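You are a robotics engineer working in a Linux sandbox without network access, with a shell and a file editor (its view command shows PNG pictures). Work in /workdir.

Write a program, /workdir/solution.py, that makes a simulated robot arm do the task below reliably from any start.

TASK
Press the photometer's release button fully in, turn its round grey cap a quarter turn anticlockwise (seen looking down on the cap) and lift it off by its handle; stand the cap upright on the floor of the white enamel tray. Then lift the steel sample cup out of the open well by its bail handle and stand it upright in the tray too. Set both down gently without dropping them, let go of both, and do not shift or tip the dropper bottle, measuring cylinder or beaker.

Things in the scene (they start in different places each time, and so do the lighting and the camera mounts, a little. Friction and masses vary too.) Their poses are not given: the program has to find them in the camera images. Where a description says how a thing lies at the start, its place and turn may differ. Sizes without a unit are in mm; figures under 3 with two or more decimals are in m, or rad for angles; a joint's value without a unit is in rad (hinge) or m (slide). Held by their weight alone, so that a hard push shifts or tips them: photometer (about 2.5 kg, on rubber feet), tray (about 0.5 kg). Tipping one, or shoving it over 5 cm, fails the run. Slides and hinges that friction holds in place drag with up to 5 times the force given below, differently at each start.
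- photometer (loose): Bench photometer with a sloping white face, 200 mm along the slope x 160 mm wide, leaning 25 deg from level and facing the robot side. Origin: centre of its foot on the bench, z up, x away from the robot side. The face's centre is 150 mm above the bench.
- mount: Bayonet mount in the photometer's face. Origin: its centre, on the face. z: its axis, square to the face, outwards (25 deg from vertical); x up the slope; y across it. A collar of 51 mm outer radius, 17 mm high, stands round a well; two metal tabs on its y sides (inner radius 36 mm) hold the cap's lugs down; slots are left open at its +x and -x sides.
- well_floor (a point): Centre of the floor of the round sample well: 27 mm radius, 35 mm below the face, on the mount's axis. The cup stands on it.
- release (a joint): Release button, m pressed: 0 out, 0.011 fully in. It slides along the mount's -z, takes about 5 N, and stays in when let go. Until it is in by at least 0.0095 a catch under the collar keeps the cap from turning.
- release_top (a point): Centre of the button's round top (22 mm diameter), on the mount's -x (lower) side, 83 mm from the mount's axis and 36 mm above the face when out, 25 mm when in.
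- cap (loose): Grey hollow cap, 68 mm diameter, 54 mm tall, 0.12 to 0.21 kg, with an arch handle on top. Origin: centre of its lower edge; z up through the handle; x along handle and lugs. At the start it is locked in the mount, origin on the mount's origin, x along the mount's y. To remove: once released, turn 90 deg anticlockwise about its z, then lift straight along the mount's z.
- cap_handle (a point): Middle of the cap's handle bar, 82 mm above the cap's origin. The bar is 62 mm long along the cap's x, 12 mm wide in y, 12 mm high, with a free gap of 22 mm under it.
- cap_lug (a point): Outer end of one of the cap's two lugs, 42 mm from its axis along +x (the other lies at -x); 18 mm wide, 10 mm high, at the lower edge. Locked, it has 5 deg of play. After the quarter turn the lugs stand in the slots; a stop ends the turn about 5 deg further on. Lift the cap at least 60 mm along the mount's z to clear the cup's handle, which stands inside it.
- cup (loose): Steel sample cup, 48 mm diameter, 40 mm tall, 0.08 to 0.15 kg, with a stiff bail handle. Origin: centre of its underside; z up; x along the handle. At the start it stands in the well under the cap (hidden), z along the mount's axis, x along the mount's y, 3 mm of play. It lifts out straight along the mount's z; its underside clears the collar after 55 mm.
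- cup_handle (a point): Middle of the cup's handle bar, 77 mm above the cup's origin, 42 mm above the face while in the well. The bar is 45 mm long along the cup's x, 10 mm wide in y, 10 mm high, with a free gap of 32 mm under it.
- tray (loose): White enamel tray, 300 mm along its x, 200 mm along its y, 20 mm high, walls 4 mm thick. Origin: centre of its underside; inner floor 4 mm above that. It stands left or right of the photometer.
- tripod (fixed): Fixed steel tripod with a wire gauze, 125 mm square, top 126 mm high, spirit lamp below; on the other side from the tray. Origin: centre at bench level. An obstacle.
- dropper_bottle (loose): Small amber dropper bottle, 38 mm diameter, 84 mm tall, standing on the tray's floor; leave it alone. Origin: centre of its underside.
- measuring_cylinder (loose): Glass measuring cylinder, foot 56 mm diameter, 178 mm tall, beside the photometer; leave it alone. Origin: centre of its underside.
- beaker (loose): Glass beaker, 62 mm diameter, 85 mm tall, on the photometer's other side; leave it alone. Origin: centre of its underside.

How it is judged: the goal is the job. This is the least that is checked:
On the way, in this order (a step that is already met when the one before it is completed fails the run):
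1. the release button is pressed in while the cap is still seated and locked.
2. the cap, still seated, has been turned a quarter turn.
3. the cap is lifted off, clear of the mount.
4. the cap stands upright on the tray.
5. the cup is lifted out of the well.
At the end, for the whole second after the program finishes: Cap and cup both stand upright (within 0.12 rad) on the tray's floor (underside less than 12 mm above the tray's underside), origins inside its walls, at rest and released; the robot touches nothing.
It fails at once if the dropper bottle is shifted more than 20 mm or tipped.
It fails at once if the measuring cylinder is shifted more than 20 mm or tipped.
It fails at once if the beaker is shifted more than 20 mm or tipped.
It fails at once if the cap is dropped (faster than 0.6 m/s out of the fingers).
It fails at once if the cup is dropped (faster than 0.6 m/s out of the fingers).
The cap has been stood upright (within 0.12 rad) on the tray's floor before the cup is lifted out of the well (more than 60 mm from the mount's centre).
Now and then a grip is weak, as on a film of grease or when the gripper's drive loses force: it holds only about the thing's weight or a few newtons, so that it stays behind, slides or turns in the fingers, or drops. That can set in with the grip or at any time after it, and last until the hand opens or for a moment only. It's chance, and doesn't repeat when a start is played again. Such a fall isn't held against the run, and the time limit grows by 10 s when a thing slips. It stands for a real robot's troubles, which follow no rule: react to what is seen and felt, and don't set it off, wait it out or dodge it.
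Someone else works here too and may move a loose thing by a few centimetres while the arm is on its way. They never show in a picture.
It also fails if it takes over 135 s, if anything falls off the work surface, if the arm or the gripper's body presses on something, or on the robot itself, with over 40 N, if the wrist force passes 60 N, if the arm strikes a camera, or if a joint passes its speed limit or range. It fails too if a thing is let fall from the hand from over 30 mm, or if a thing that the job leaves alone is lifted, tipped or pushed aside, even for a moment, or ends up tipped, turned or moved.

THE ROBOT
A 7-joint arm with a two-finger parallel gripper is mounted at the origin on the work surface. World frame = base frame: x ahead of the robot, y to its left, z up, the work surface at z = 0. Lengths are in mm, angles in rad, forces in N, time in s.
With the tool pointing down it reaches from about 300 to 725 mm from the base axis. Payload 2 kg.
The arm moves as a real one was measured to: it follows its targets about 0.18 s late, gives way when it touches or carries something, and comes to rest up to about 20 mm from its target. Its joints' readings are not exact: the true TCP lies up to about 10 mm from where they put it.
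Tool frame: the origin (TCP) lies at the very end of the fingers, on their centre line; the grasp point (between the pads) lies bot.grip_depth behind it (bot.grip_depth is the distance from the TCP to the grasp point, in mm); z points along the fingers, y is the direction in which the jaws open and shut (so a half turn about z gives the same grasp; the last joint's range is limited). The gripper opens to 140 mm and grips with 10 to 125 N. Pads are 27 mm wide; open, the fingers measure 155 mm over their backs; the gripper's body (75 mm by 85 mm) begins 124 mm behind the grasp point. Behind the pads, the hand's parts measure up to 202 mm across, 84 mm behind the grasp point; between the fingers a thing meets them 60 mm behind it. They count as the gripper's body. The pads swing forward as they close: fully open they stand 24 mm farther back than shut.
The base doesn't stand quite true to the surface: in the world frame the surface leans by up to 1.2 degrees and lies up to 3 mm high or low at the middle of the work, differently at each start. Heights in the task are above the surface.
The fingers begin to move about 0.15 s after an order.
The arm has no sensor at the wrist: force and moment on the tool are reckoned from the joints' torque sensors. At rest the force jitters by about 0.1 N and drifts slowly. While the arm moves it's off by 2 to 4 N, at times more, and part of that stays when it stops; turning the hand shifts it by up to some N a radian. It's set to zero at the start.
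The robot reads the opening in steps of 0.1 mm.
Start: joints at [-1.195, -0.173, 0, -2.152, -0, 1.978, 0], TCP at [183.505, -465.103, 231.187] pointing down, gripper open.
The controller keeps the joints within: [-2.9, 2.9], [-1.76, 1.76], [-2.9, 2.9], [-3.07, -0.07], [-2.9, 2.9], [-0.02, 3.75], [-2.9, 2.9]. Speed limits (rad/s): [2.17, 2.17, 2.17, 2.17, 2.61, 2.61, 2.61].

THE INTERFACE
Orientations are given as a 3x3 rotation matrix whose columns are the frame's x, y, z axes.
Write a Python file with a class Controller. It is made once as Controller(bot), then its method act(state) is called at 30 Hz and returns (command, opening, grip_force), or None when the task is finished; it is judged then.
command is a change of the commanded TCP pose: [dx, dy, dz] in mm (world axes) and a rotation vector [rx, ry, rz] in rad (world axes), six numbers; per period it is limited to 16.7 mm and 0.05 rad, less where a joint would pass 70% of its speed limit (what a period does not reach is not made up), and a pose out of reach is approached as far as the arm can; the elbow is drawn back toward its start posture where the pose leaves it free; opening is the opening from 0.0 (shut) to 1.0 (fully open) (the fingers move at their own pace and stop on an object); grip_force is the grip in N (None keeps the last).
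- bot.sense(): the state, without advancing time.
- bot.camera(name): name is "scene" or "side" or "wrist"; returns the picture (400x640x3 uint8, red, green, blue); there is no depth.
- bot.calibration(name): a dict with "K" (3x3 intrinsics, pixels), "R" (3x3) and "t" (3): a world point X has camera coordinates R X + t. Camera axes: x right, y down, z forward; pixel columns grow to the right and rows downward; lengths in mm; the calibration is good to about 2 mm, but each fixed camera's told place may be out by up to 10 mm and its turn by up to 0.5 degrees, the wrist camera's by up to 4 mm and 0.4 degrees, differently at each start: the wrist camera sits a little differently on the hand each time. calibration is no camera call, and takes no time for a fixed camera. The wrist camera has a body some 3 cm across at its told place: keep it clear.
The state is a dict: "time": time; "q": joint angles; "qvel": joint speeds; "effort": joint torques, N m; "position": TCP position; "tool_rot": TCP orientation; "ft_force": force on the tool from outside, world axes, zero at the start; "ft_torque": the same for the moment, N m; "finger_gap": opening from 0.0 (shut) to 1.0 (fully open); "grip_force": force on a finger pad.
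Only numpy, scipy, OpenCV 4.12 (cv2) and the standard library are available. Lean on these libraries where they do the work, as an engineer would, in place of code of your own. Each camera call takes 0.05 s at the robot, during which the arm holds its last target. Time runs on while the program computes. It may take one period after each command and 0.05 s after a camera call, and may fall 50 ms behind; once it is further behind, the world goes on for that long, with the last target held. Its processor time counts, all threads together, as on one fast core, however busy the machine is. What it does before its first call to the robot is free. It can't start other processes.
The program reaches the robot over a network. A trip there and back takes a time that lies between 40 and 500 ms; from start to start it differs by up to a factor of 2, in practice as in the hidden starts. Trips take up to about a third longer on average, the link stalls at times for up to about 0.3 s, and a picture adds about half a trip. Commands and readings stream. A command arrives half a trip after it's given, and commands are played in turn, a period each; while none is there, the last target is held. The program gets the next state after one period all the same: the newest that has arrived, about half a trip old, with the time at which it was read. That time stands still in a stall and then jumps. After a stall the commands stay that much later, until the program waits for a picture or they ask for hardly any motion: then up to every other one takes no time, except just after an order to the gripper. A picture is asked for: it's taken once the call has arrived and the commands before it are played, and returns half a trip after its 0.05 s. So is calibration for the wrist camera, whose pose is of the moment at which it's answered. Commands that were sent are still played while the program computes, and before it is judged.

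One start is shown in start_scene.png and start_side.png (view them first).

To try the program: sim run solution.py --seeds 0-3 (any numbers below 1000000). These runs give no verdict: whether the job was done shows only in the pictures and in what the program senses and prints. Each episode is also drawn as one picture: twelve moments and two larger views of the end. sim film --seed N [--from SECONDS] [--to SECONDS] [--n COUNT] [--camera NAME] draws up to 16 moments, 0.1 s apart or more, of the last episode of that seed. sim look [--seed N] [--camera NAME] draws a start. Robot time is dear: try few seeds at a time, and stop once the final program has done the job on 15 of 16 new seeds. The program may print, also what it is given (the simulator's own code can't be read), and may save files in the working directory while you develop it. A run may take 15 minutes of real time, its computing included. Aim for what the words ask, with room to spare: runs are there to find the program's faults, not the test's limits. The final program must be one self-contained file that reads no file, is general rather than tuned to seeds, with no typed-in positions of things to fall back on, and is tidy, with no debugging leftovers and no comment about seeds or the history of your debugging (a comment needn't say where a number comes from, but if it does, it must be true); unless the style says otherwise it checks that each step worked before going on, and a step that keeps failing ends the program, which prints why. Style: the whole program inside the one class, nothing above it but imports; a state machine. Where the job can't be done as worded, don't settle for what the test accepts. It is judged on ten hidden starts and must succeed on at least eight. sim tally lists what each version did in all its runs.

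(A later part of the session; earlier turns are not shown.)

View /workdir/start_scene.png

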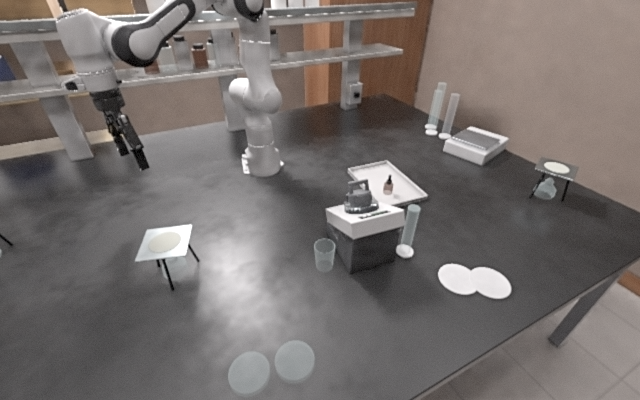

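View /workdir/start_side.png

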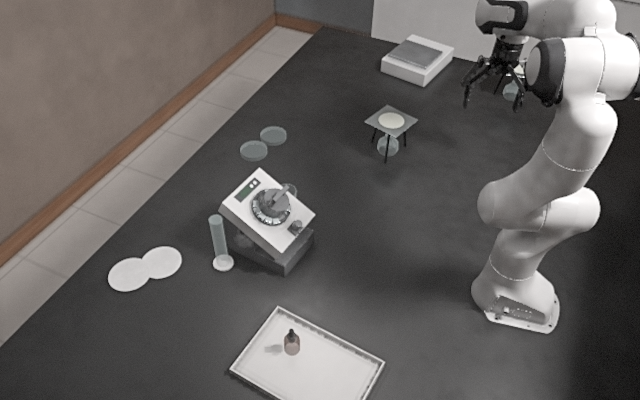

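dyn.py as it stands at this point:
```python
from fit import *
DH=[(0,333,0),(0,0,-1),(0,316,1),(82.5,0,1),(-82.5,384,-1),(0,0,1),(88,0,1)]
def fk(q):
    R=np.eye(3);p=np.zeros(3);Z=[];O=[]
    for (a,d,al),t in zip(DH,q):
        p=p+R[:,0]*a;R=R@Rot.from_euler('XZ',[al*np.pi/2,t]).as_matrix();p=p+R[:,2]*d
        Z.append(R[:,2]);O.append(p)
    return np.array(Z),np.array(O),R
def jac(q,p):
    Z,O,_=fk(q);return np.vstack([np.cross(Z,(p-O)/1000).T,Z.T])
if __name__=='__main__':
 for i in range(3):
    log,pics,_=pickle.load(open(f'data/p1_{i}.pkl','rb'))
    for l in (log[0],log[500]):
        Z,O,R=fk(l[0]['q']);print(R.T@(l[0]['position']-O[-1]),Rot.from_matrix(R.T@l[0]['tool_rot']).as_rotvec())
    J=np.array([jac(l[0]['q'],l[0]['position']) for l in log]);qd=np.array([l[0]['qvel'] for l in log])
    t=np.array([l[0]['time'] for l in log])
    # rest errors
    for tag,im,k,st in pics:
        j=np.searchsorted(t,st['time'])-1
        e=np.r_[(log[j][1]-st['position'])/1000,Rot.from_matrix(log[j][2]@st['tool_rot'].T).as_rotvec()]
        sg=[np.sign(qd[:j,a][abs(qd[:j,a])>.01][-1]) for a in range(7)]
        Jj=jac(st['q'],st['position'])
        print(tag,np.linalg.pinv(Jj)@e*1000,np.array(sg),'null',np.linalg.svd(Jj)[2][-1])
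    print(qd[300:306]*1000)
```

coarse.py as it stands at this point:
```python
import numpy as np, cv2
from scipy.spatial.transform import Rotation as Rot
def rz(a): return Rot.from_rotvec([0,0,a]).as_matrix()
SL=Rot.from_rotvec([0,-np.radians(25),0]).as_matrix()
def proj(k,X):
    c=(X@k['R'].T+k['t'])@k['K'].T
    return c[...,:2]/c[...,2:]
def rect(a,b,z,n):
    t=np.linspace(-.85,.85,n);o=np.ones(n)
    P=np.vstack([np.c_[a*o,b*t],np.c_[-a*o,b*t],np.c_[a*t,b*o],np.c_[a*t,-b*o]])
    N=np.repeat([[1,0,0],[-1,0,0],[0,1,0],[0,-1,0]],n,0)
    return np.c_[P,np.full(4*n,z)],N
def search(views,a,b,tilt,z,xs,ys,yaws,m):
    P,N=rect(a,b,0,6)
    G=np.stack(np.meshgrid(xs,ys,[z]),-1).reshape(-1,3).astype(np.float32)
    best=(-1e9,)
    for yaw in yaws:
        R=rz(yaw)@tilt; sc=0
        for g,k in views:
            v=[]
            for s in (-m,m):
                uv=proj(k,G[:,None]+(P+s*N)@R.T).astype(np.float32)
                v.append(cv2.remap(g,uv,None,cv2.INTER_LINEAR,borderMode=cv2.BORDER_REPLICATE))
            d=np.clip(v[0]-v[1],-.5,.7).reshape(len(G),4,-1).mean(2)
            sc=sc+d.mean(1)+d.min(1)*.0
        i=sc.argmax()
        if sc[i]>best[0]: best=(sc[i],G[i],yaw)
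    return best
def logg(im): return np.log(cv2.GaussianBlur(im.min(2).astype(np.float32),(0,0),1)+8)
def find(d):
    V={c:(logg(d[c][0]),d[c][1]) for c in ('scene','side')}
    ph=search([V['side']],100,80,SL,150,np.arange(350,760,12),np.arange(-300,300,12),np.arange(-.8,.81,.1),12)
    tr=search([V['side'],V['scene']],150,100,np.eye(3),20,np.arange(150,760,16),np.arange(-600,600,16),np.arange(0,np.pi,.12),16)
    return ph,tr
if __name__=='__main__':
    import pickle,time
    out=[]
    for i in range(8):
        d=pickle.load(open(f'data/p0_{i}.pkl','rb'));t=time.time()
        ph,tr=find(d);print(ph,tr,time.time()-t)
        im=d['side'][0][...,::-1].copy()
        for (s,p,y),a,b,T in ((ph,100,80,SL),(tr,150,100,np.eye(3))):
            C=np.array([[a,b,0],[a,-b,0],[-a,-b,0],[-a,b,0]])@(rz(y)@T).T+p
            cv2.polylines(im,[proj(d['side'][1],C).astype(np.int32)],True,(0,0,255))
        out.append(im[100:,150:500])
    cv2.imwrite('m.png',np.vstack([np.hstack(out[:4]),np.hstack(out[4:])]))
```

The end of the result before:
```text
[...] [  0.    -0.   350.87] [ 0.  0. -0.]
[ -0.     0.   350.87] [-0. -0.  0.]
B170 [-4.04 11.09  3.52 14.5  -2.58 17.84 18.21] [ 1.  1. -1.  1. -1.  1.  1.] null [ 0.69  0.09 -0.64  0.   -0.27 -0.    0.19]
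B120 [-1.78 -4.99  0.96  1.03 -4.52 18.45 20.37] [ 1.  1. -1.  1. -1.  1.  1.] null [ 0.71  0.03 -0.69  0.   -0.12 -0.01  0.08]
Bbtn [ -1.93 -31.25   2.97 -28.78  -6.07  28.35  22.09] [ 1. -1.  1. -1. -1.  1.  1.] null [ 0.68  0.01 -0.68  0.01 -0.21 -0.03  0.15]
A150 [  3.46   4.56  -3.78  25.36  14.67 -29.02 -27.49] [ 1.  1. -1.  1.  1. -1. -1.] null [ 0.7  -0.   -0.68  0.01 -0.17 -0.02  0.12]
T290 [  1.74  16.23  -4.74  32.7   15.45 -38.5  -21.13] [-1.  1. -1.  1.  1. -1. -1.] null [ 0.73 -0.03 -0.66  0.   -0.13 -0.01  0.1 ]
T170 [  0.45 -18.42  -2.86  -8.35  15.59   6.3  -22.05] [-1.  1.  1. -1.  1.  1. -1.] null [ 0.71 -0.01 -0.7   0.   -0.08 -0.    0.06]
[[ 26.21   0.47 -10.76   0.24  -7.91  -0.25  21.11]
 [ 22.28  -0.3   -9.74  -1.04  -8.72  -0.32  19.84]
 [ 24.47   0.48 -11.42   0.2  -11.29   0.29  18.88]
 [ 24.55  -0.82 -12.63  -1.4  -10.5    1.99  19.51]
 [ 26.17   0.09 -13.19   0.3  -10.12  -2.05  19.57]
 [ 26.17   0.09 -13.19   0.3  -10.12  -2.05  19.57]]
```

```bash
cd /workdir; cat > dyn2.py <<'E'
from dyn import *
S=[]
for i in range(3):
    log,pics,_=pickle.load(open(f'data/p1_{i}.pkl','rb'))
    qd=np.array([l[0]['qvel'] for l in log]);t=np.array([l[0]['time'] for l in log])
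    for tag,im,k,st in pics:
        j=np.searchsorted(t,st['time'])-1
        e=np.r_[(log[j][1]-st['position'])/1000,Rot.from_matrix(log[j][2]@st['tool_rot'].T).as_rotvec()]
        sg=np.array([np.sign(qd[:j,a][abs(qd[:j,a])>.01][-1]) for a in range(7)])
        S.append((tag,e,sg,jac(st['q'],st['position']),jac(st['q'],st['position']-244*st['tool_rot'][:,2])))
W=np.array([1e3]*3+[200]*3)
def res(x,pr=1):
    Kq=np.diag([40,30,50,25,35,25,10.]);Kx=np.diag([x[8]*100]*3+[x[9]*10]*3);r=[]
    for tag,e,sg,J,Jf in S:
        r.append((J@np.linalg.solve(Kq+Jf.T@Kx@Jf,x[:7]*sg+Jf[2]*x[7])-e+np.r_[0,0,0,x[10:13]/100])*W)
    return np.ravel(r)
r=least_squares(res,[1]*8+[7,1.5,0,0,0],loss='soft_l1');print(r.x)
for s,f in zip(S,r.fun.reshape(-1,6)):print(s[0],s[1]*W,f)
E
python3 dyn2.py
```

```text
[ 1.07  1.68  0.11  1.57  0.37  1.16  1.13 12.3  21.06  7.03  0.47 -0.2  -0.1 ]
B170 [ 4.41 -1.49  1.12  1.02 -3.58 -3.33] [-2.63  0.09  4.73 -1.45 -0.99 -0.09]
B120 [ 5.17 -0.79  2.39  0.98 -3.93 -3.19] [ 0.03  0.11  2.1  -0.6  -0.08  0.22]
Bbtn [ 1.54  0.66  6.33  0.97 -6.17  0.74] [ 0.57 -0.02  0.29 -0.04  1.12 -3.37]
A150 [-3.08 -0.17  5.69 -0.49  3.02  2.15] [ 3.5   0.57 -0.52  0.93 -0.68  0.42]
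T290 [-4.31 -0.71  4.69 -0.42  4.5   2.83] [ 3.25  1.29  2.03  0.43 -1.97 -0.3 ]
T170 [-2.28  1.    6.51  3.52 -0.58  2.25] [ 2.9   1.01 -1.76  1.19 -2.65  0.21]
B170 [ 5.97 -0.95  2.99  0.8  -3.26 -3.7 ] [-1.05 -0.08  1.55 -0.58 -0.44  0.26]
B120 [ 4.62 -0.8   5.39  0.54 -3.7  -3.72] [ 0.13 -0.32 -0.78 -0.45 -0.21  0.23]
Bbtn [-0.7   2.36  7.43  2.69 -5.5   2.09] [ 2.2  -1.42 -0.51 -1.65  0.53  0.33]
A150 [ 0.47 -1.41  5.92 -1.93  1.62  2.82] [ 0.19  2.39 -0.79  2.6   0.3   0.09]
T290 [ 0.31 -4.47  4.33 -4.82  0.88 -2.7 ] [-0.41  3.87  2.37  2.66 -0.03 -0.13]
T170 [ 2.4  -1.87  6.43  0.27 -4.36 -3.26] [ 1.48  4.21 -3.44  1.84  0.05  0.39]
B170 [10.08  0.5   6.3   1.73 -4.86 -2.47] [-3.47 -0.62 -0.22 -0.89  1.94 -0.05]
B120 [ 6.16 -0.46  7.62  0.57 -5.24 -2.89] [ 0.67 -0.11 -1.71 -0.11  2.02  0.2 ]
Bbtn [-0.78  2.12  8.08  1.3  -6.52 -1.98] [ 2.16 -2.05 -1.13 -0.51  1.39 -0.25]
A150 [ 0.92  0.03  5.72 -0.11  2.25  2.5 ] [-0.52  1.45 -0.79  1.51  0.52 -0.24]
T290 [-1.08  3.34  4.03  4.04  3.    2.61] [ 0.48 -2.93  2.73 -0.72 -1.02 -0.25]
T170 [ 2.35  2.67  5.87  1.62 -4.32  2.43] [ 2.25 -3.79 -3.09 -0.53 -0.08 -0.01]
```

```bash
cd /workdir; cat > solution.py <<'E'
from collections import Counter, deque
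from itertools import product
from types import SimpleNamespace

import cv2
import numpy as np
from scipy.optimize import least_squares
from scipy.spatial.transform import Rotation


class Controller:
    """Opens the photometer and stands its cap and its sample cup in the tray."""

    RATE = 30
    UP = np.array([0.0, 0.0, 1.0])
    FLIP = np.diag([1.0, -1.0, -1.0])
    SLOPE = Rotation.from_euler("y", -25, degrees=True).as_matrix()
    FACE_HALF, FACE_HEIGHT = (100, 80), 150
    TRAY_HALF, TRAY_RIM, TRAY_FLOOR = (150, 100), 20, 4
    BUTTON_X, BUTTON_OUT, BUTTON_IN = -83, 36, 25
    BOTTLE_RADIUS = 19
    WIDE, AJAR = 140.0, 40.0
    GRIP_FORCE = 60
    CARRY_HEIGHT = 235
    VIEW_HEIGHT = 300
    MAX_FAILURES = 4

    def __init__(self, bot):
        self.bot = bot
        self.cap = SimpleNamespace(name="cap", radius=34, reach=42, height=54, bar_z=82, bar_length=62,
                                   bar_width=12, seat_z=0, turn=-np.pi / 2, pose=None, placed=False)
        self.cup = SimpleNamespace(name="cup", radius=24, reach=24, height=40, bar_z=77, bar_length=45,
                                   bar_width=10, seat_z=-35, turn=None, pose=None, placed=False)
        self.thing = self.cap
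        self.holding = False
        self.opening = self.WIDE
        self.trim = np.zeros(6)
        self.failures = Counter()
        self.forces = deque(maxlen=4)
        self.state = None
        self.steps = self._enter("survey")

    # ---------------------------------------------------------------- state machine

    def act(self, state):
        if self.state is None:
            self.goal = self.sent = self._pose(state["position"], state["tool_rot"])
        self.state = state
        self.forces.append(state["ft_force"])
        if self.holding and self._gap() < self.thing.bar_width / 2:
            self.holding = False
            self.steps = self._enter(self._retry("recover", f"the {self.thing.name} slipped out of the fingers"))
        while self.steps is not None:
            try:
                next(self.steps)
                return self._command(), self.opening / self.WIDE, self.GRIP_FORCE
            except StopIteration as finished:
                self.steps = self._enter(finished.value)
        return None

    def _enter(self, name):
        return getattr(self, "_state_" + name)() if name else None

    def _retry(self, name, reason):
        self.failures[reason] += 1
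        if self.failures[reason] >= self.MAX_FAILURES:
            print(f"Giving up: {reason} ({self.MAX_FAILURES} times).")
            return None
        print(f"Trying again: {reason}.")
        return name

    def _state_survey(self):
        """Find the photometer and the tray roughly, in the fixed cameras."""
        yield
        self.told = self.bot.calibration("wrist")
        before = self.bot.sense()
        tool, rot = np.asarray(before["tool_rot"]), np.asarray(self.told["R"])
        self.eye = self._pose(tool.T @ (-rot.T @ self.told["t"] - before["position"]), tool.T @ rot.T)
        side, scene = (self._view(self.bot.camera(n), **self.bot.calibration(n)) for n in ("side", "scene"))
        trip = np.clip((self.bot.sense()["time"] - before["time"]) / 3, 0.1, 0.6)
        self.path = deque([self.goal], maxlen=int((trip + 0.3) * self.RATE))
        face_score, self.mount = self._match(
            [side], self._rectangle(self.FACE_HALF, 6), 12,
            self._grid([550, 0, self.FACE_HEIGHT], [250, 350, 0], 12),
            [self._yaw(a) @ self.SLOPE for a in np.arange(-0.9, 0.95, 0.1)])
        tray_score, self.tray = self._match(
            [side, scene], self._rectangle(self.TRAY_HALF, 6), 18,
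            self._grid([430, 0, self.TRAY_RIM], [300, 600, 0], 18),
            [self._yaw(a) for a in np.arange(-1.56, 1.57, 0.13)])
        if min(face_score, tray_score) < 0.2:
            return self._retry("survey", "the fixed cameras do not show the photometer and the tray")
        return "inspect_tray"

    def _state_inspect_tray(self):
        """Look down on the tray for its pose and the dropper bottle."""
        yield from self._travel(self._tray_viewpoint())
        self.tray_view = yield from self._look()
        if not self._update_tray(self.tray_view):
            return self._retry("inspect_tray", "the tray is not where it was seen")
        self.bottle = self._find_bottle(self.tray_view)
        if self.bottle is None:
            return self._retry("inspect_tray", "the dropper bottle is not to be seen")
        return "inspect_mount"

    def _state_inspect_mount(self):
        """Look squarely at the photometer's face for its full pose."""
        self.opening = self.WIDE
        yield from self._travel(self._over(self.mount, [0, 0, 150], self.cap.turn))
        view = yield from self._look()
        self._calibrate_eye([self.tray_view.rgb, view.rgb])
        if not self._update_mount(self._wrist_view(view.rgb), tilt=0.03):
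            return self._retry("inspect_mount", "the photometer is not where it was seen")
        return "press"

    def _state_press(self):
        """Push the release button home with the shut fingers."""
        self.opening = 0.0
        def spot(z): return self._over(self.mount, [self.BUTTON_X, 0, z], -np.pi / 2)
        yield from self._move(spot(120), 150)
        if not (yield from self._line_up(lambda: spot(self.BUTTON_OUT + 25), self._update_mount)):
            return self._retry("inspect_mount", "cannot line up with the button")
        axis = self.mount.R[:, 2]
        yield from self._move(spot(self.BUTTON_OUT + 8), 25, servo=True)
        yield from self._settle(free=axis)
        yield from self._push(-axis, 70, 15, 30)
        height = (self._tool().p - self.mount.p) @ axis
        yield from self._move(spot(125), 100)
        if height > self.BUTTON_IN + 5:
            return self._retry("press", "the button does not go in")
        return "grip"

    def _state_grip(self):
        """Take the thing that sits in the mount by its handle."""
        thing = self.thing
        self.opening = self.AJAR
        def spot(z): return self._over(self.mount, [0, 0, thing.seat_z + self._hang() + z], thing.turn)
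        if not (yield from self._line_up(lambda: spot(45), self._update_mount)):
            return self._retry("grip", f"cannot line up with the {thing.name}")
        axis = self.mount.R[:, 2]
        blocked = yield from self._move(spot(0), 30, servo=True, limit=10)
        if not blocked:
            yield from self._settle()
        yield from self._fingers(0.0)
        if abs(self._gap() - thing.bar_width) > 3:
            yield from self._fingers(self.AJAR)
            return self._retry("grip", f"the fingers missed the {thing.name}'s handle")
        self.holding = True
        self._rebase()
        return "turn" if thing is self.cap else "lift"

    def _state_turn(self):
        """Turn the seated cap until its lugs stand in the slots."""
        axis = self.mount.R[:, 2]
        end = self._over(self.mount, [0, 0, (self.goal.p - self.mount.p) @ axis - 1], np.radians(92))
        yield from self._move(end, 20, turn_speed=0.5)
        yield from self._wait(0.8)
        self.cap.turn = self._turn_in(self.mount)
        return "lift"

    def _state_lift(self):
        """Draw the thing out along the mount's axis."""
        axis = self.mount.R[:, 2]
        end = self._pose(self.goal.p + 80 * axis, self.goal.R)
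        if (yield from self._move(end, 30, servo=True, limit=15)):
            return None
        return "carry"

    def _state_carry(self):
        """Bring the thing upright over a free place in the tray."""
        self.spot = self._free_spot()
        yield from self._travel(self._over_spot(self.CARRY_HEIGHT), 150)
        return "set_down"

    def _state_set_down(self):
        """Lower the thing until the tray's floor is felt, and let go."""
        for height in (120, 40):
            if not (yield from self._line_up(lambda: self._over_spot(height), self._update_spot)):
                return self._retry("carry", "cannot line up with the tray")
        yield from self._settle(free=self.UP)
        if not (yield from self._push(-self.UP, 70, 12, 4)):
            return self._retry("carry", "the tray's floor is not felt")
        yield from self._wait(0.5)
        self.holding = False
        self.thing.pose = self._pose(self._tool().p - self._hang() * self.UP, self.goal.R @ self.FLIP)
        yield from self._fingers(self.AJAR)
        yield from self._move(self._pose(self.goal.p + 70 * self.UP, self.goal.R), 70)
        return "verify"

    def _state_verify(self):
        yield from self._travel(self._tray_viewpoint())
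        yield from self._fingers(self.WIDE)
        view = yield from self._look()
        self._update_tray(view)
        self.thing.placed = True
        if self.thing is self.cup:
            return None
        self.thing = self.cup
        self.cup.turn = np.copysign(np.pi / 2, self._turn_in(self.mount))
        yield from self._travel(self._over(self.mount, [0, 0, 130], self.cup.turn))
        self._update_mount((yield from self._look()), tilt=0.01)
        return "grip"

    def _state_recover(self):
        yield from self._fingers(self.WIDE)
        yield from self._look()
        return None

    # ---------------------------------------------------------------- places

    def _hang(self):
        """How far the underside of a held thing lies beyond the TCP."""
        return self.thing.bar_z - self.bot.grip_depth

    def _over(self, frame, offset, turn):
        """Tool pose at an offset in a frame, pointing against its z and turned about it."""
        return self._pose(frame.p + frame.R @ offset, frame.R @ self._yaw(turn) @ self.FLIP)

    def _turn_in(self, frame):
        x = frame.R.T @ self._tool().R[:, 0]
        return np.arctan2(x[1], x[0])

    def _tray_turn(self):
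        return np.copysign(np.pi / 2, self.tray.R[:, 1] @ self.tray.p)

    def _tray_viewpoint(self):
        return self._over(self.tray, [0, 0, self.VIEW_HEIGHT - self.TRAY_RIM], self._tray_turn())

    def _over_spot(self, height):
        z = self.TRAY_FLOOR - self.TRAY_RIM + self._hang() + height
        return self._over(self.tray, [*self.spot, z], self._tray_turn())

    def _room(self, spots):
        """Clearance that the current thing would have at spots given in the tray's frame."""
        world = self.tray.p[:2] + spots @ self.tray.R[:2, :2].T
        def away(p): return np.linalg.norm(world - p[:2], axis=-1)
        gaps = [(self.TRAY_HALF - np.abs(spots)).min(-1) + 10, away(self.bottle) - self.BOTTLE_RADIUS,
                away(self.mount.p) - 190, 750 - away(np.zeros(2)), away(np.zeros(2)) - 270]
        if self.thing is self.cup:
            gaps.append(away(self.cap.pose.p) - self.cap.reach)
        return np.min(gaps, axis=0) - self.thing.reach

    def _free_spot(self):
        spots = self._grid([0, 0, 0], [*self.TRAY_HALF, 0], 10)[:, :2]
        room = self._room(spots)
        if self.thing is self.cap:
            apart = np.linalg.norm(spots[:, None] - spots, axis=-1) - self.cap.reach - self.cup.reach
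            left_for_cup = np.minimum(apart, room + self.cap.reach - self.cup.reach).max(1)
            room = np.minimum(room, left_for_cup) + 0.1 * room
        return spots[room.argmax()]

    # ---------------------------------------------------------------- motion

    def _tool(self):
        return self._pose(self.state["position"], self.state["tool_rot"])

    def _gap(self):
        return self.state["finger_gap"] * self.WIDE

    def _force(self):
        return np.mean(self.forces, axis=0)

    def _command(self):
        step = self._between(self.sent, self._shifted(self.goal, self.trim))
        step /= max(1.0, np.linalg.norm(step[:3]) / 16, np.linalg.norm(step[3:]) / 0.048)
        self.sent = self._shifted(self.sent, step)
        if hasattr(self, "path"):
            self.path.append(self.goal)
        return step

    def _servo(self, free=None):
        """Integrate the tool's error from its recent path into the trim, and return that error."""
        tool = self._tool()
        nearest = min(reversed(self.path), key=lambda pose: np.linalg.norm(pose.p - tool.p))
        error = self._between(tool, nearest)
        if free is not None:
            error[:3] -= (error[:3] @ free) * free
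        bound = np.repeat([25, 0.06], 3)
        self.trim = np.clip(self.trim + error * 0.9 / self.path.maxlen, -bound, bound)
        return error

    def _rebase(self):
        """Take the tool's present position as the goal without changing the command."""
        self.trim[:3] += self.goal.p - self._tool().p
        self.goal = self._pose(self._tool().p, self.goal.R)
        self.path.extend([self.goal] * self.path.maxlen)

    def _wait(self, seconds):
        for _ in range(round(seconds * self.RATE)):
            yield

    def _move(self, end, speed, turn_speed=0.8, servo=False, limit=np.inf):
        start, rest = self.goal, self._force()
        way = self._between(start, end)
        length = np.linalg.norm(way[:3])
        seconds = max(length / speed, np.linalg.norm(way[3:]) / turn_speed, np.sqrt(length / 200), 0.1)
        for phase in np.linspace(0, np.pi, int(seconds * self.RATE) + 1)[1:]:
            self.goal = self._shifted(start, way * (1 - np.cos(phase)) / 2)
            if servo:
                self._servo()
            yield
            if (rest - self._force()) @ way[:3] > limit * max(length, 1.0):
                self.goal = self._pose(self._tool().p, self.goal.R)
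                return True
        return False

    def _travel(self, end, speed=250):
        """Move across the bench, rising first to clear everything on it."""
        rise = min(end.p[2], self.VIEW_HEIGHT) - 20 - self.goal.p[2]
        if rise > 0 and np.linalg.norm((end.p - self.goal.p)[:2]) > 130:
            yield from self._move(self._pose(self.goal.p + rise * self.UP, self.goal.R), speed)
        yield from self._move(end, speed)

    def _settle(self, free=None):
        for _ in range(int(2.5 * self.RATE)):
            self._servo(free)
            error = self._between(self._tool(), self.goal)
            if free is not None:
                error[:3] -= (error[:3] @ free) * free
            if np.linalg.norm(error[:3]) < 2 and np.linalg.norm(error[3:]) < 0.02:
                return
            yield

    def _push(self, direction, distance, speed, force):
        rest = self._force()
        for _ in range(int(distance / speed * self.RATE)):
            self.goal = self._pose(self.goal.p + direction * speed / self.RATE, self.goal.R)
            self._servo(free=direction)
            yield
            if (rest - self._force()) @ direction > force:
                ahead = (self.goal.p - self._tool().p) @ direction
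                self.goal = self._pose(self.goal.p - ahead * direction, self.goal.R)
                return True
        return False

    def _fingers(self, opening):
        self.opening = opening
        for _ in range(self.path.maxlen):
            yield
        gap, since = self._gap(), self.state["time"]
        while self.state["time"] < since + 0.2:
            if abs(self._gap() - gap) > 0.3:
                gap, since = self._gap(), self.state["time"]
            yield

    def _line_up(self, target, update):
        """Go to target() and look again from there, until the target no longer changes."""
        for _ in range(3):
            yield from self._move(target(), 100)
            if not update((yield from self._look())):
                return False
            if np.linalg.norm(target().p - self.goal.p) < 10:
                yield from self._move(target(), 30, servo=True)
                return True
        return False

    # ---------------------------------------------------------------- vision

    def _look(self):
        yield from self._wait(0.5)
        rgb = self.bot.camera("wrist")
        self.state = self.bot.sense()
        return self._wrist_view(rgb)

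    @staticmethod
    def _view(rgb, K, R, t):
        grey = cv2.GaussianBlur(rgb.min(2).astype(np.float32), (0, 0), 0.8)
        return SimpleNamespace(rgb=rgb, grey=grey, K=np.asarray(K), R=np.asarray(R), t=np.asarray(t))

    def _wrist_view(self, rgb):
        """A wrist picture in world coordinates, with the hand and what it holds blanked out."""
        tool = self._tool()
        rot = (tool.R @ self.eye.R).T
        view = self._view(rgb, self.told["K"], rot, -rot @ (tool.p + tool.R @ self.eye.p))
        half = self._gap() / 2
        tip = -24 * (self._gap() / self.WIDE) ** 2
        parts = []
        for side in (-1, 1):
            parts.append(list(product((-17, 17), (side * (half - 4), side * (half + 12)), (tip + 3, tip - 70))))
            parts.append(list(product((-21, 21), (side * (half - 4), side * (half + 42)), [tip - 62]))
                         + list(product((-24, 24), (0, side * 70), [-165])))
        if self.holding:
            size = self.thing.reach + 4
            parts.append(list(product((-size, size), (-size, size), (0, self._hang() + 10))))
        for part in parts:
            corners = self._project(view, np.array(part) @ tool.R.T + tool.p)
            cv2.fillConvexPoly(view.grey, cv2.convexHull(corners.astype(np.int32)), np.nan)
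        return view

    @staticmethod
    def _project(view, points):
        image = (points @ view.R.T + view.t) @ view.K.T
        return image[..., :2] / image[..., 2:]

    @staticmethod
    def _sample(image, pixels):
        return cv2.remap(image, pixels.astype(np.float32), None, cv2.INTER_LINEAR, borderValue=np.nan)

    def _match(self, views, outline, margin, origins, rotations, white=True):
        points, normals = outline
        scores = np.zeros((len(rotations), len(origins)))
        for view in views:
            shade = np.log(view.grey + 8)
            base = ((origins @ view.R.T + view.t) @ view.K.T).astype(np.float32)[:, None]
            for score, rot in zip(scores, rotations):
                rays = (base + ((points + m * normals) @ (view.K @ view.R @ rot).T).astype(np.float32)
                        for m in (-margin, margin))
                inside, outside = (self._sample(shade, r[..., :2] / r[..., 2:]) for r in rays)
                contrast = inside - outside
                contrast = np.clip(contrast, -0.5, 0.6) if white else np.tanh(np.abs(contrast) / 0.2)
                score += np.nan_to_num(contrast, nan=0.15).mean(1) / len(views)
        i, j = np.unravel_index(scores.argmax(), scores.shape)
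        return scores[i, j], self._pose(origins[j], rotations[i])

    def _fit_rectangle(self, view, half, last, tilt):
        """Pose of a white rectangle last seen at about `last`, or None."""
        _, moved = self._match([view], self._rectangle(half, 10), 6, self._grid(last.p, [66, 66, 0], 6),
                               [self._yaw(a) @ last.R for a in np.arange(-0.3, 0.31, 0.05)])
        kept, found = (self._fit_edges(view, half, start, tilt) for start in (last, moved))
        share, pose = found if found[0] > kept[0] + 0.05 else kept
        return pose if share > 0.25 else None

    def _fit_edges(self, view, half, start, tilt):
        points, normals = self._rectangle(half, 30)
        spread = np.array([30, 30, 10, tilt, tilt, 0.3])
        change = np.zeros(6)

        def pixels(x, model=points):
            pose = self._shifted(start, x * spread)
            return self._project(view, model @ pose.R.T + pose.p)

        for reach in (14, 7, 4):
            centres = pixels(change)
            out = pixels(change, points + normals) - centres
            out /= np.linalg.norm(out, axis=1, keepdims=True)
            offsets = np.arange(-reach, reach + 0.1, 0.25)
            profiles = self._sample(view.grey, centres[:, None] + offsets[:, None] * out[:, None])
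            drops = profiles[:, :-8] - profiles[:, 8:]
            seen = drops.max(1) > 10
            drops = drops[seen]
            near_peak = np.abs(np.arange(drops.shape[1]) - drops.argmax(1)[:, None]) <= 6
            weights = np.maximum(drops - 0.6 * drops.max(1, keepdims=True), 0) * near_peak
            edges = centres[seen] + out[seen] * (weights @ offsets[4:-4] / weights.sum(1))[:, None]
            fit = least_squares(lambda x: np.r_[((pixels(x)[seen] - edges) * out[seen]).sum(1), x], change,
                                loss="soft_l1" if reach > 10 else "cauchy", f_scale=reach / 8, max_nfev=15)
            change = fit.x
        return np.sum(np.abs(fit.fun[:-6]) < 1.5) / len(points), self._shifted(start, change * spread)

    def _update_mount(self, view, tilt=0.0):
        pose = self._fit_rectangle(view, self.FACE_HALF, self.mount, tilt)
        self.mount = pose or self.mount
        return pose is not None

    def _update_tray(self, view):
        pose = self._fit_rectangle(view, self.TRAY_HALF, self.tray, 0.0)
        self.tray = pose or self.tray
        return pose is not None

    def _update_spot(self, view):
        if not self._update_tray(view):
            return False
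        bottle = self._find_bottle(view)
        if bottle is not None:
            self.bottle = bottle
        return True

    def _find_bottle(self, view):
        """Centre of the largest amber patch over the tray, or None."""
        box = np.array(list(product(*[(-h, h) for h in self.TRAY_HALF], (-16, 35))))
        region = np.zeros(view.grey.shape, np.uint8)
        corners = self._project(view, box @ self.tray.R.T + self.tray.p)
        cv2.fillConvexPoly(region, cv2.convexHull(corners.astype(np.int32)), 1)
        region = (region > 0) & np.isfinite(view.grey)
        colour = np.log(cv2.GaussianBlur(view.rgb.astype(np.float32), (0, 0), 1.2) + 15)
        redness = colour[..., 0] - colour[..., 1:].mean(2)
        amber = region & (redness > np.median(redness[region]) + 0.09)
        amber = cv2.morphologyEx(amber.astype(np.uint8), cv2.MORPH_CLOSE, np.ones((7, 7), np.uint8))
        patches = cv2.findContours(amber, cv2.RETR_EXTERNAL, cv2.CHAIN_APPROX_SIMPLE)[0]
        patch = max(map(cv2.convexHull, patches), key=cv2.contourArea, default=None)
        if patch is None or cv2.contourArea(patch) < 200:
            return None
        ray = view.R.T @ np.linalg.solve(view.K, [*cv2.minEnclosingCircle(patch)[0], 1])
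        eye = -view.R.T @ view.t
        return eye + ray * (self.tray.p[2] + 10 - eye[2]) / ray[2]

    def _calibrate_eye(self, pictures):
        """Correct the wrist camera's place on the hand by the outlines of the wide-open pads."""
        lines = []
        for side in (-1, 1):
            y = side * self.WIDE / 2
            lines += [self._line([-12, y, -24], [12, y, -24], [0, -side, 0], 12),
                      self._line([-13.5, y, -26], [-13.5, y, -70], [-1, 0, 0], 8),
                      self._line([13.5, y, -26], [13.5, y, -60], [1, 0, 0], 8),
                      self._line([-13.5, y + side, -24], [-13.5, y + 5 * side, -24], [-1, 0, 0], 3)]
        views = [self._view(rgb, self.told["K"], self.eye.R.T, -self.eye.R.T @ self.eye.p) for rgb in pictures]
        score, pads = self._match(views, np.concatenate(lines, axis=1), 0.7,
                                  self._grid([0, 0, 0], [5.5, 5.5, 5], 0.5), [np.eye(3)], white=False)
        self.cal = score, pads.p
        if score > 0.35:
            self.eye.p -= pads.p

    # ---------------------------------------------------------------- geometry

    @staticmethod
    def _pose(position, rotation):
        return SimpleNamespace(p=np.array(position, float), R=np.array(rotation, float))

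    def _shifted(self, pose, change):
        return self._pose(pose.p + change[:3], cv2.Rodrigues(change[3:])[0] @ pose.R)

    @staticmethod
    def _between(start, end):
        return np.r_[end.p - start.p, Rotation.from_matrix(end.R @ start.R.T).as_rotvec()]

    @staticmethod
    def _yaw(angle):
        return Rotation.from_euler("z", angle).as_matrix()

    @staticmethod
    def _grid(centre, half, step):
        axes = [c + step * np.arange(-(h // step), h // step + 1) for c, h in zip(centre, half)]
        return np.stack(np.meshgrid(*axes), -1).reshape(-1, 3).astype(float)

    @staticmethod
    def _line(start, end, normal, count):
        return np.array([np.linspace(start, end, count), np.tile(normal, (count, 1))])

    def _rectangle(self, half, count, z=0):
        a, b = half
        lines = []
        for s in (-1, 1):
            lines += [self._line([s * a, -0.88 * b, z], [s * a, 0.88 * b, z], [s, 0, 0], count),
                      self._line([-0.88 * a, s * b, z], [0.88 * a, s * b, z], [0, s, 0], count)]
        return np.concatenate(lines, axis=1)
E
cat > devtail.py <<'E'

import pickle, os, time as _t
np.set_printoptions(precision=1,suppress=True,linewidth=170)
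Base=Controller
class Controller(Base):
    def __init__(s,bot):
        s.log=[];s.pics=[];s.name='';s.names=[];super().__init__(bot)
        s.id=str(int(_t.time()*1000)%10**8)+str(os.getpid()%100);print('id',s.id)
    def save(s): pickle.dump((s.log,s.pics),open(f'data/r_{s.id}.pkl','wb'))
    def _enter(s,name):
        s.name=name
        if s.state: s.names.append(f"{name}@{s.state['time']:.0f}")
        return super()._enter(name)
    def _retry(s,name,reason):
        print('t',round(s.state['time'],1),s.name,end=' '); return super()._retry(name,reason)
    def _wrist_view(s,rgb):
        v=super()._wrist_view(rgb)
        s.pics.append(dict(name=s.name,rgb=rgb,K=v.K,R=v.R,t=v.t,mask=np.isnan(v.grey),st=s.state,mount=s.mount,tray=s.tray,i=len(s.log),thing=s.thing.name,cap=s.cap.pose,cup=s.cup.pose,holding=s.holding))
        return v
    def _calibrate_eye(s,p):
        e=s.eye.p.copy(); super()._calibrate_eye(p); print('eye',s.eye.p-e)
    def act(s,st):
        try: r=super().act(st)
        except Exception:
            s.save(); raise
        s.log.append(dict(st=st,goal=s.goal,trim=s.trim.copy(),name=s.name,op=s.opening,mount=getattr(s,'mount',None),tray=getattr(s,'tray',None),bottle=getattr(s,'bottle',None),thing=s.thing.name))
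        if r is None: print(' '.join(s.names))
        if r is None or len(s.log)%900==0: s.save()
        return r
E
cat > t_cal.py <<'E'
import pickle,numpy as np,cv2,time
from solution import Controller as C
np.set_printoptions(precision=2,suppress=True)
out=[]
def mk(k,st):
    c=C(None);c.told=k;T=st['tool_rot'];c.state=st;c.eye=c._pose(T.T@(-k['R'].T@k['t']-st['position']),T.T@k['R'].T);return c
def show(c,im):
    v=c._view(im,c.told['K'],c.eye.R.T,-c.eye.R.T@c.eye.p);I=cv2.resize((255*(im[...,::-1]/255)**.6).astype(np.uint8),None,fx=3,fy=3)
    for s in(-70,70): cv2.polylines(I,[(c._project(v,np.array([[-13.5,s,-80],[-13.5,s,-24],[13.5,s,-24],[13.5,s,-70]]))*3+1).round().astype(np.int32)],False,(0,0,255))
    out.append(np.hstack([I[650:950,500:740],I[650:950,1400:1640]]))
for i in range(8):
    d=pickle.load(open(f'data/p0_{i}.pkl','rb'));c=mk(d['wrist'][1],d['st']);t=time.time();c._calibrate_eye([d['wrist'][0]]);print(c.cal,time.time()-t);show(c,d['wrist'][0])
M=[]
for i in range(3):
    _,pics,(ph,tr)=pickle.load(open(f'data/p1_{i}.pkl','rb'))
    for j in (0,3,4,5):
        _,im,k,st=pics[j];c=mk(k,st);c._calibrate_eye([im]);print(i,c.cal)
    show(c,im)
    c.mount=c._pose(ph[1],c._yaw(ph[2])@c.SLOPE);c.tray=c._pose(tr[1],c._yaw(tr[2]))
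    for j,(tag,im,k,st) in enumerate(pics):
        c.state=st;v=c._wrist_view(im);t=time.time()
        if j<4: print(tag,c._update_mount(v,.03 if j==0 else 0),c.mount.p,c.mount.R[:,2],time.time()-t)
        else: print(tag,c._update_tray(v),c.tray.p,c._find_bottle(v))
        if i==0 and j<3: I=im.copy();I[np.isnan(v.grey),2]=160;M.append(I)
cv2.imwrite('m.png',np.vstack([np.hstack((out+out)[i:i+4]) for i in (0,4,8)]+[np.hstack(M)]))
E
python3 t_cal.py
```

View /workdir/m.png

```text
(np.float64(0.7522626519203186), array([-2.5, -0.5, -3.5])) 0.09952926635742188
(np.float64(0.9354185461997986), array([ 0.5, -2.5, -3. ])) 0.09712815284729004
(np.float64(0.7735050916671753), array([ 0. , -2. , -2.5])) 0.07545900344848633
(np.float64(0.8520618677139282), array([ 0. ,  1.5, -1.5])) 0.10492944717407227
(np.float64(0.888891339302063), array([-5.5, -2.5, -1. ])) 0.0782773494720459
(np.float64(0.7664338946342468), array([-2.5, -1.5,  1. ])) 0.10308384895324707
(np.float64(0.8535219430923462), array([-1.5, -2.5, -5. ])) 0.09733963012695312
(np.float64(0.8653387427330017), array([-1.5, -0.5, -3.5])) 0.08603501319885254
0 (np.float64(0.8873223066329956), array([-3. , -2. , -2.5]))
0 (np.float64(0.8986250758171082), array([-2. , -1.5, -3. ]))
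0 (np.float64(0.7811580300331116), array([-2., -1., -5.]))
0 (np.float64(0.8712781071662903), array([-1.5, -1.5, -4. ]))
B170 True [574.27  -7.51 152.52] [-0.45  0.    0.89] 0.06955814361572266
B120 True [575.3   -6.19 153.32] [-0.45  0.    0.89] 0.06869864463806152
Bbtn True [575.52  -4.1  152.92] [-0.45  0.    0.89] 0.10265779495239258
A150 True [577.1   -7.09 154.81] [-0.45  0.    0.89] 0.050774574279785156
T290 True [496.86 382.69  23.98] [453.4  326.98  33.98]
T170 True [494.27 384.96  21.26] [451.53 328.59  31.26]
1 (np.float64(0.6574440002441406), array([-2. ,  1.5, -4. ]))
1 (np.float64(0.8026601076126099), array([ 0. ,  1.5, -4. ]))
1 (np.float64(0.8078757524490356), array([ 0. ,  1. , -2.5]))
1 (np.float64(0.8655044436454773), array([ 0. ,  1.5, -3.5]))
B170 True [679.57  38.46 152.3 ] [-0.4  -0.08  0.91] 0.06533265113830566
B120 True [680.03  39.55 153.27] [-0.4  -0.08  0.91] 0.04818367958068848
Bbtn True [679.12  42.06 153.05] [-0.4  -0.08  0.91] 0.05443120002746582
A150 True [680.78  39.18 154.19] [-0.4  -0.08  0.91] 0.0475311279296875
T290 True [401.37 415.05  24.52] [349.55 439.14  34.52]
T170 True [398.98 416.43  23.46] [347.92 441.91  33.46]
2 (np.float64(0.7969723343849182), array([ 0. , -2.5, -1. ]))
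2 (np.float64(0.8403267860412598), array([ 1. , -2. , -2.5]))
2 (np.float64(0.8126082420349121), array([ 1.5, -2. ,  1.5]))
2 (np.float64(0.8752743601799011), array([ 1.5, -2. ,  1. ]))
B170 True [691.83 -53.94 158.26] [-0.41  0.12  0.9 ] 0.06725668907165527
B120 True [692.45 -53.23 158.9 ] [-0.42  0.12  0.9 ] 0.06202816963195801
Bbtn True [691.05 -50.46 159.28] [-0.41  0.12  0.9 ] 0.06384873390197754
A150 True [691.7  -52.64 159.16] [-0.42  0.12  0.9 ] 0.05365586280822754
T290 True [ 449.48 -255.56   21.79] [ 387.57 -276.79   31.79]
T170 True [ 450.54 -252.93   20.9 ] [ 388.49 -274.68   30.9 ]
```

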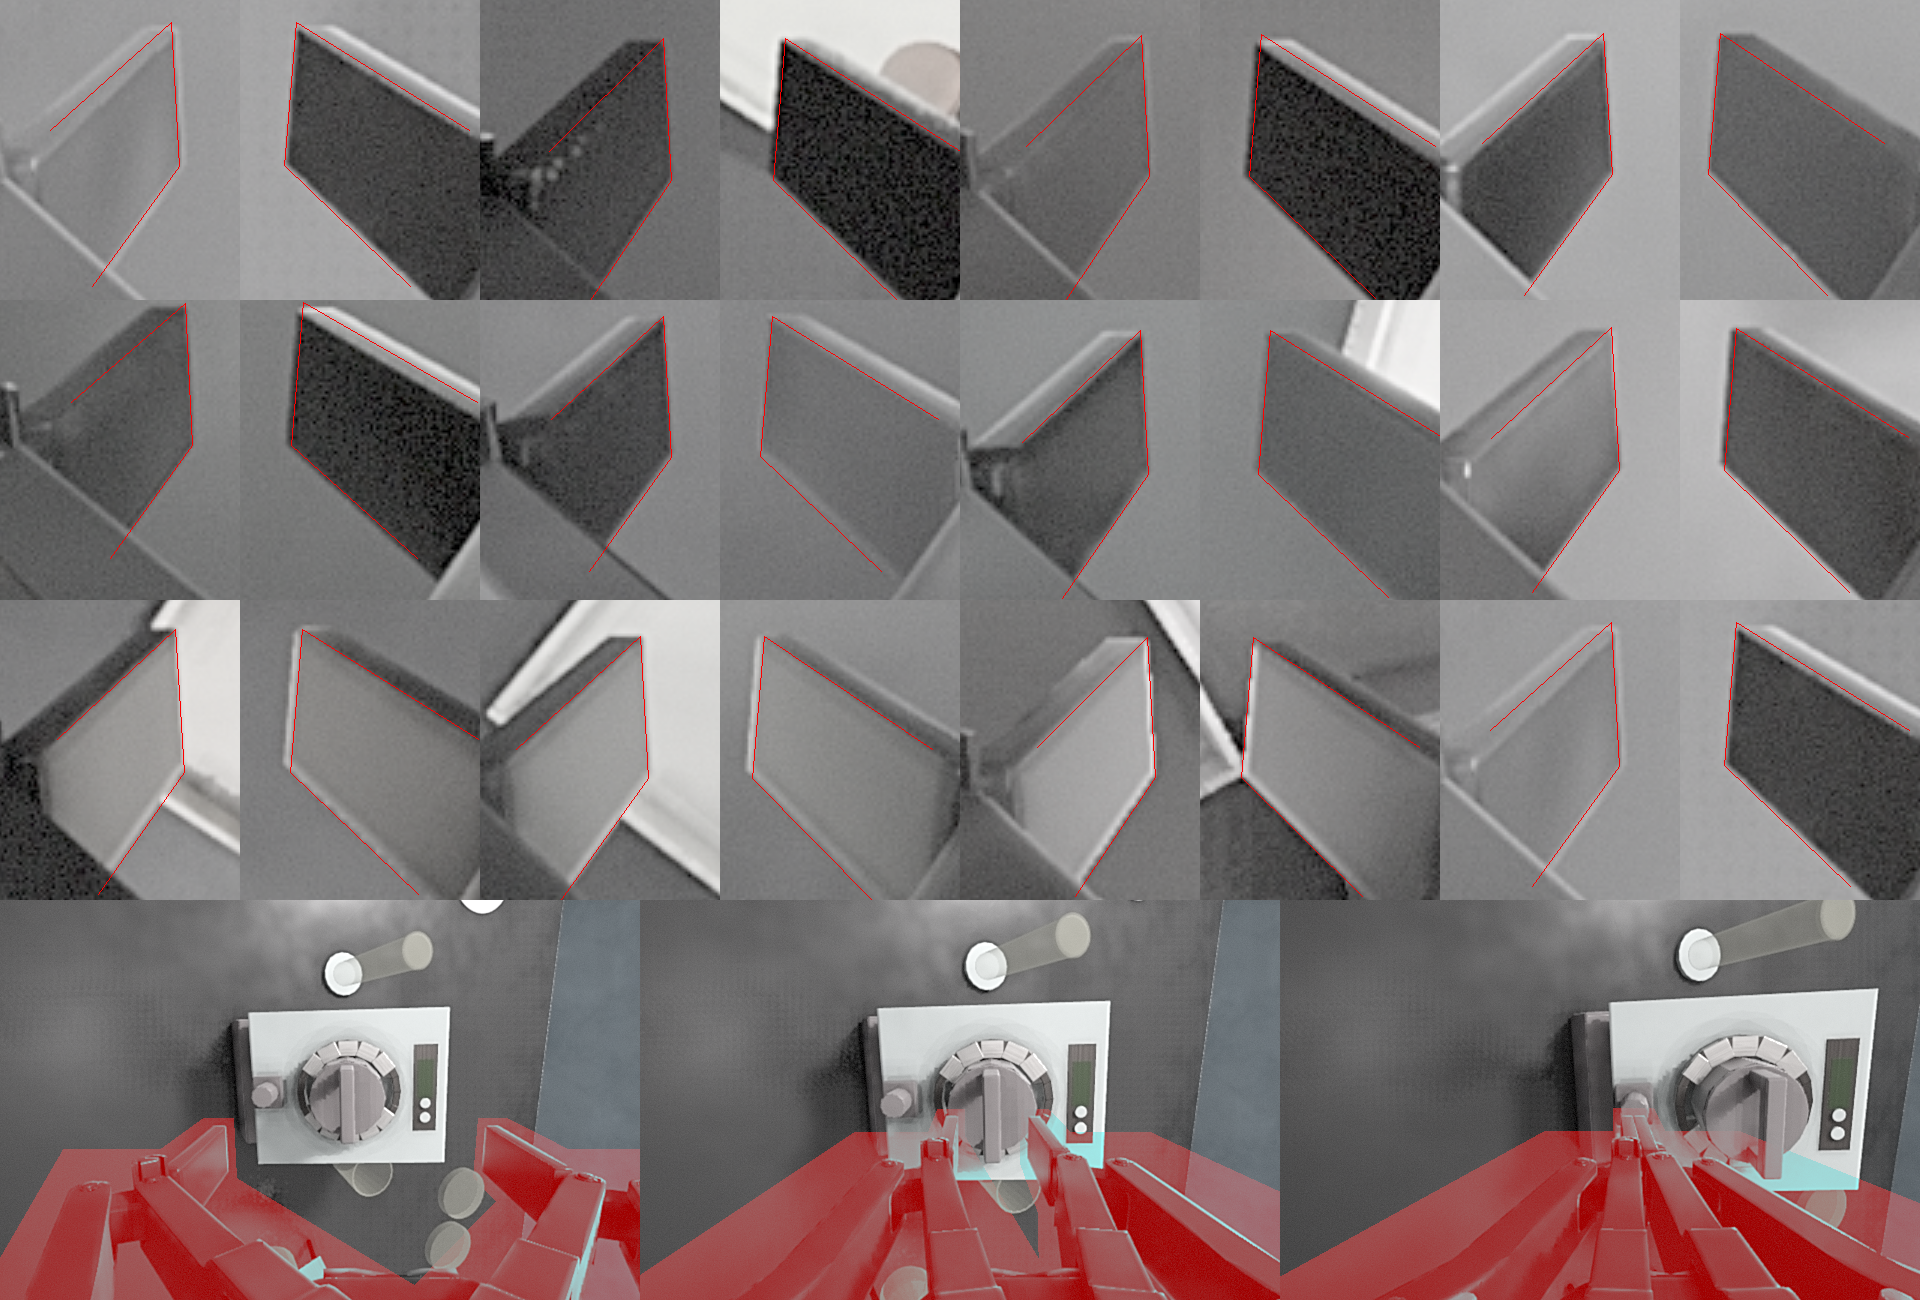

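```bash
cd /workdir; python3 - <<'E'
s=open('solution.py').read()
s=s.replace("""        self.cal = score, pads.p
        if score > 0.35:
            self.eye.p -= pads.p
""","""        if score > 0.2:
            # Their distance is poorly seen, so only the shift across the line of sight is used.
            self.eye.p -= pads.p - self.eye.p * pads.p[2] / self.eye.p[2]
""").replace("np.abs(contrast) / 0.2","np.abs(contrast) / 0.4").replace("(-21, 21), (side * (half - 4), side * (half + 42))","(-18, 18), (side * (half - 4), side * (half + 34))").replace("(-24, 24), (0, side * 70)","(-22, 22), (0, side * 60)")
open('solution.py','w').write(s)
E
cat > go.sh <<'E'
cat solution.py ${2:-devtail.py} > dev.py; sim run dev.py --seeds $1
E
cat > an.py <<'E'
import pickle,sys,numpy as np,cv2
from scipy.spatial.transform import Rotation as Rot
np.set_printoptions(precision=1,suppress=True,linewidth=200,floatmode='fixed',sign=' ')
log,pics=pickle.load(open(f'data/r_{sys.argv[1]}.pkl','rb'))
if len(sys.argv)>2:
  a,b,n=float(sys.argv[2]),float(sys.argv[3]),int(sys.argv[4])
  for l in [l for l in log if a<=l['st']['time']<=b][::n]:
    st=l['st'];F=l['tray'] if l['name'] in('set_down','verify') else l['mount'];M=F.R
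    print(f"{st['time']:.1f} {l['name']} g",M.T@(l['goal'].p-F.p),'p',M.T@(st['position']-F.p),'r',Rot.from_matrix(M.T@st['tool_rot']@np.diag([1,-1,-1])).as_euler('zyx',degrees=True),'trim',M.T@l['trim'][:3],'F',M.T@st['ft_force'],f"Tz {(M.T@st['ft_torque'])[2]:.2f} gap {st['finger_gap']*140:.1f} {st['grip_force']:.0f}")
else:
  out=[]
  for p in pics:
    I=p['rgb'][...,::-1].copy();cv2.drawContours(I,cv2.findContours(p['mask'].astype(np.uint8),0,1)[0],-1,(255,100,0))
    for F,(a,b) in((p['mount'],(100,80)),(p['tray'],(150,100))):
        c=((np.array([[a,b,0],[a,-b,0],[-a,-b,0],[-a,b,0]])@F.R.T+F.p)@p['R'].T+p['t'])@p['K'].T
        if c[:,2].min()>50: cv2.polylines(I,[(c[:,:2]/c[:,2:]).round().astype(np.int32)],True,(0,0,255))
    cv2.putText(I,f"{len(out)} {p['name']} {p['st']['time']:.1f}",(5,20),0,.7,(0,255,255),2);out.append(cv2.resize(I,(480,300),interpolation=cv2.INTER_AREA))
  while len(out)%4: out.append(out[0]*0)
  cv2.imwrite('m.png',np.vstack([np.hstack(out[i:i+4]) for i in range(0,len(out),4)]))
E
sh go.sh 1
```

```text
seed 1: ran (13.48 s, 0.29 s of it while the program computed)
  peaks (forces smoothed over 0.04 s; joint_speed as a share of its limit): {'wrist_N': 1.23, 'joint_speed': 0.41}
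  printed:
    id 1661742661
    t 7.6 inspect_tray Trying again: the dropper bottle is not to be seen.
    t 9.2 inspect_tray Trying again: the dropper bottle is not to be seen.
    t 10.6 inspect_tray Trying again: the dropper bottle is not to be seen.
    t 11.9 inspect_tray Giving up: the dropper bottle is not to be seen (4 times).
    inspect_tray@0 inspect_tray@8 inspect_tray@9 inspect_tray@11 None@12
seed 1 drawn, picture: /workdir/pics/film_12_1.png
1 run
```

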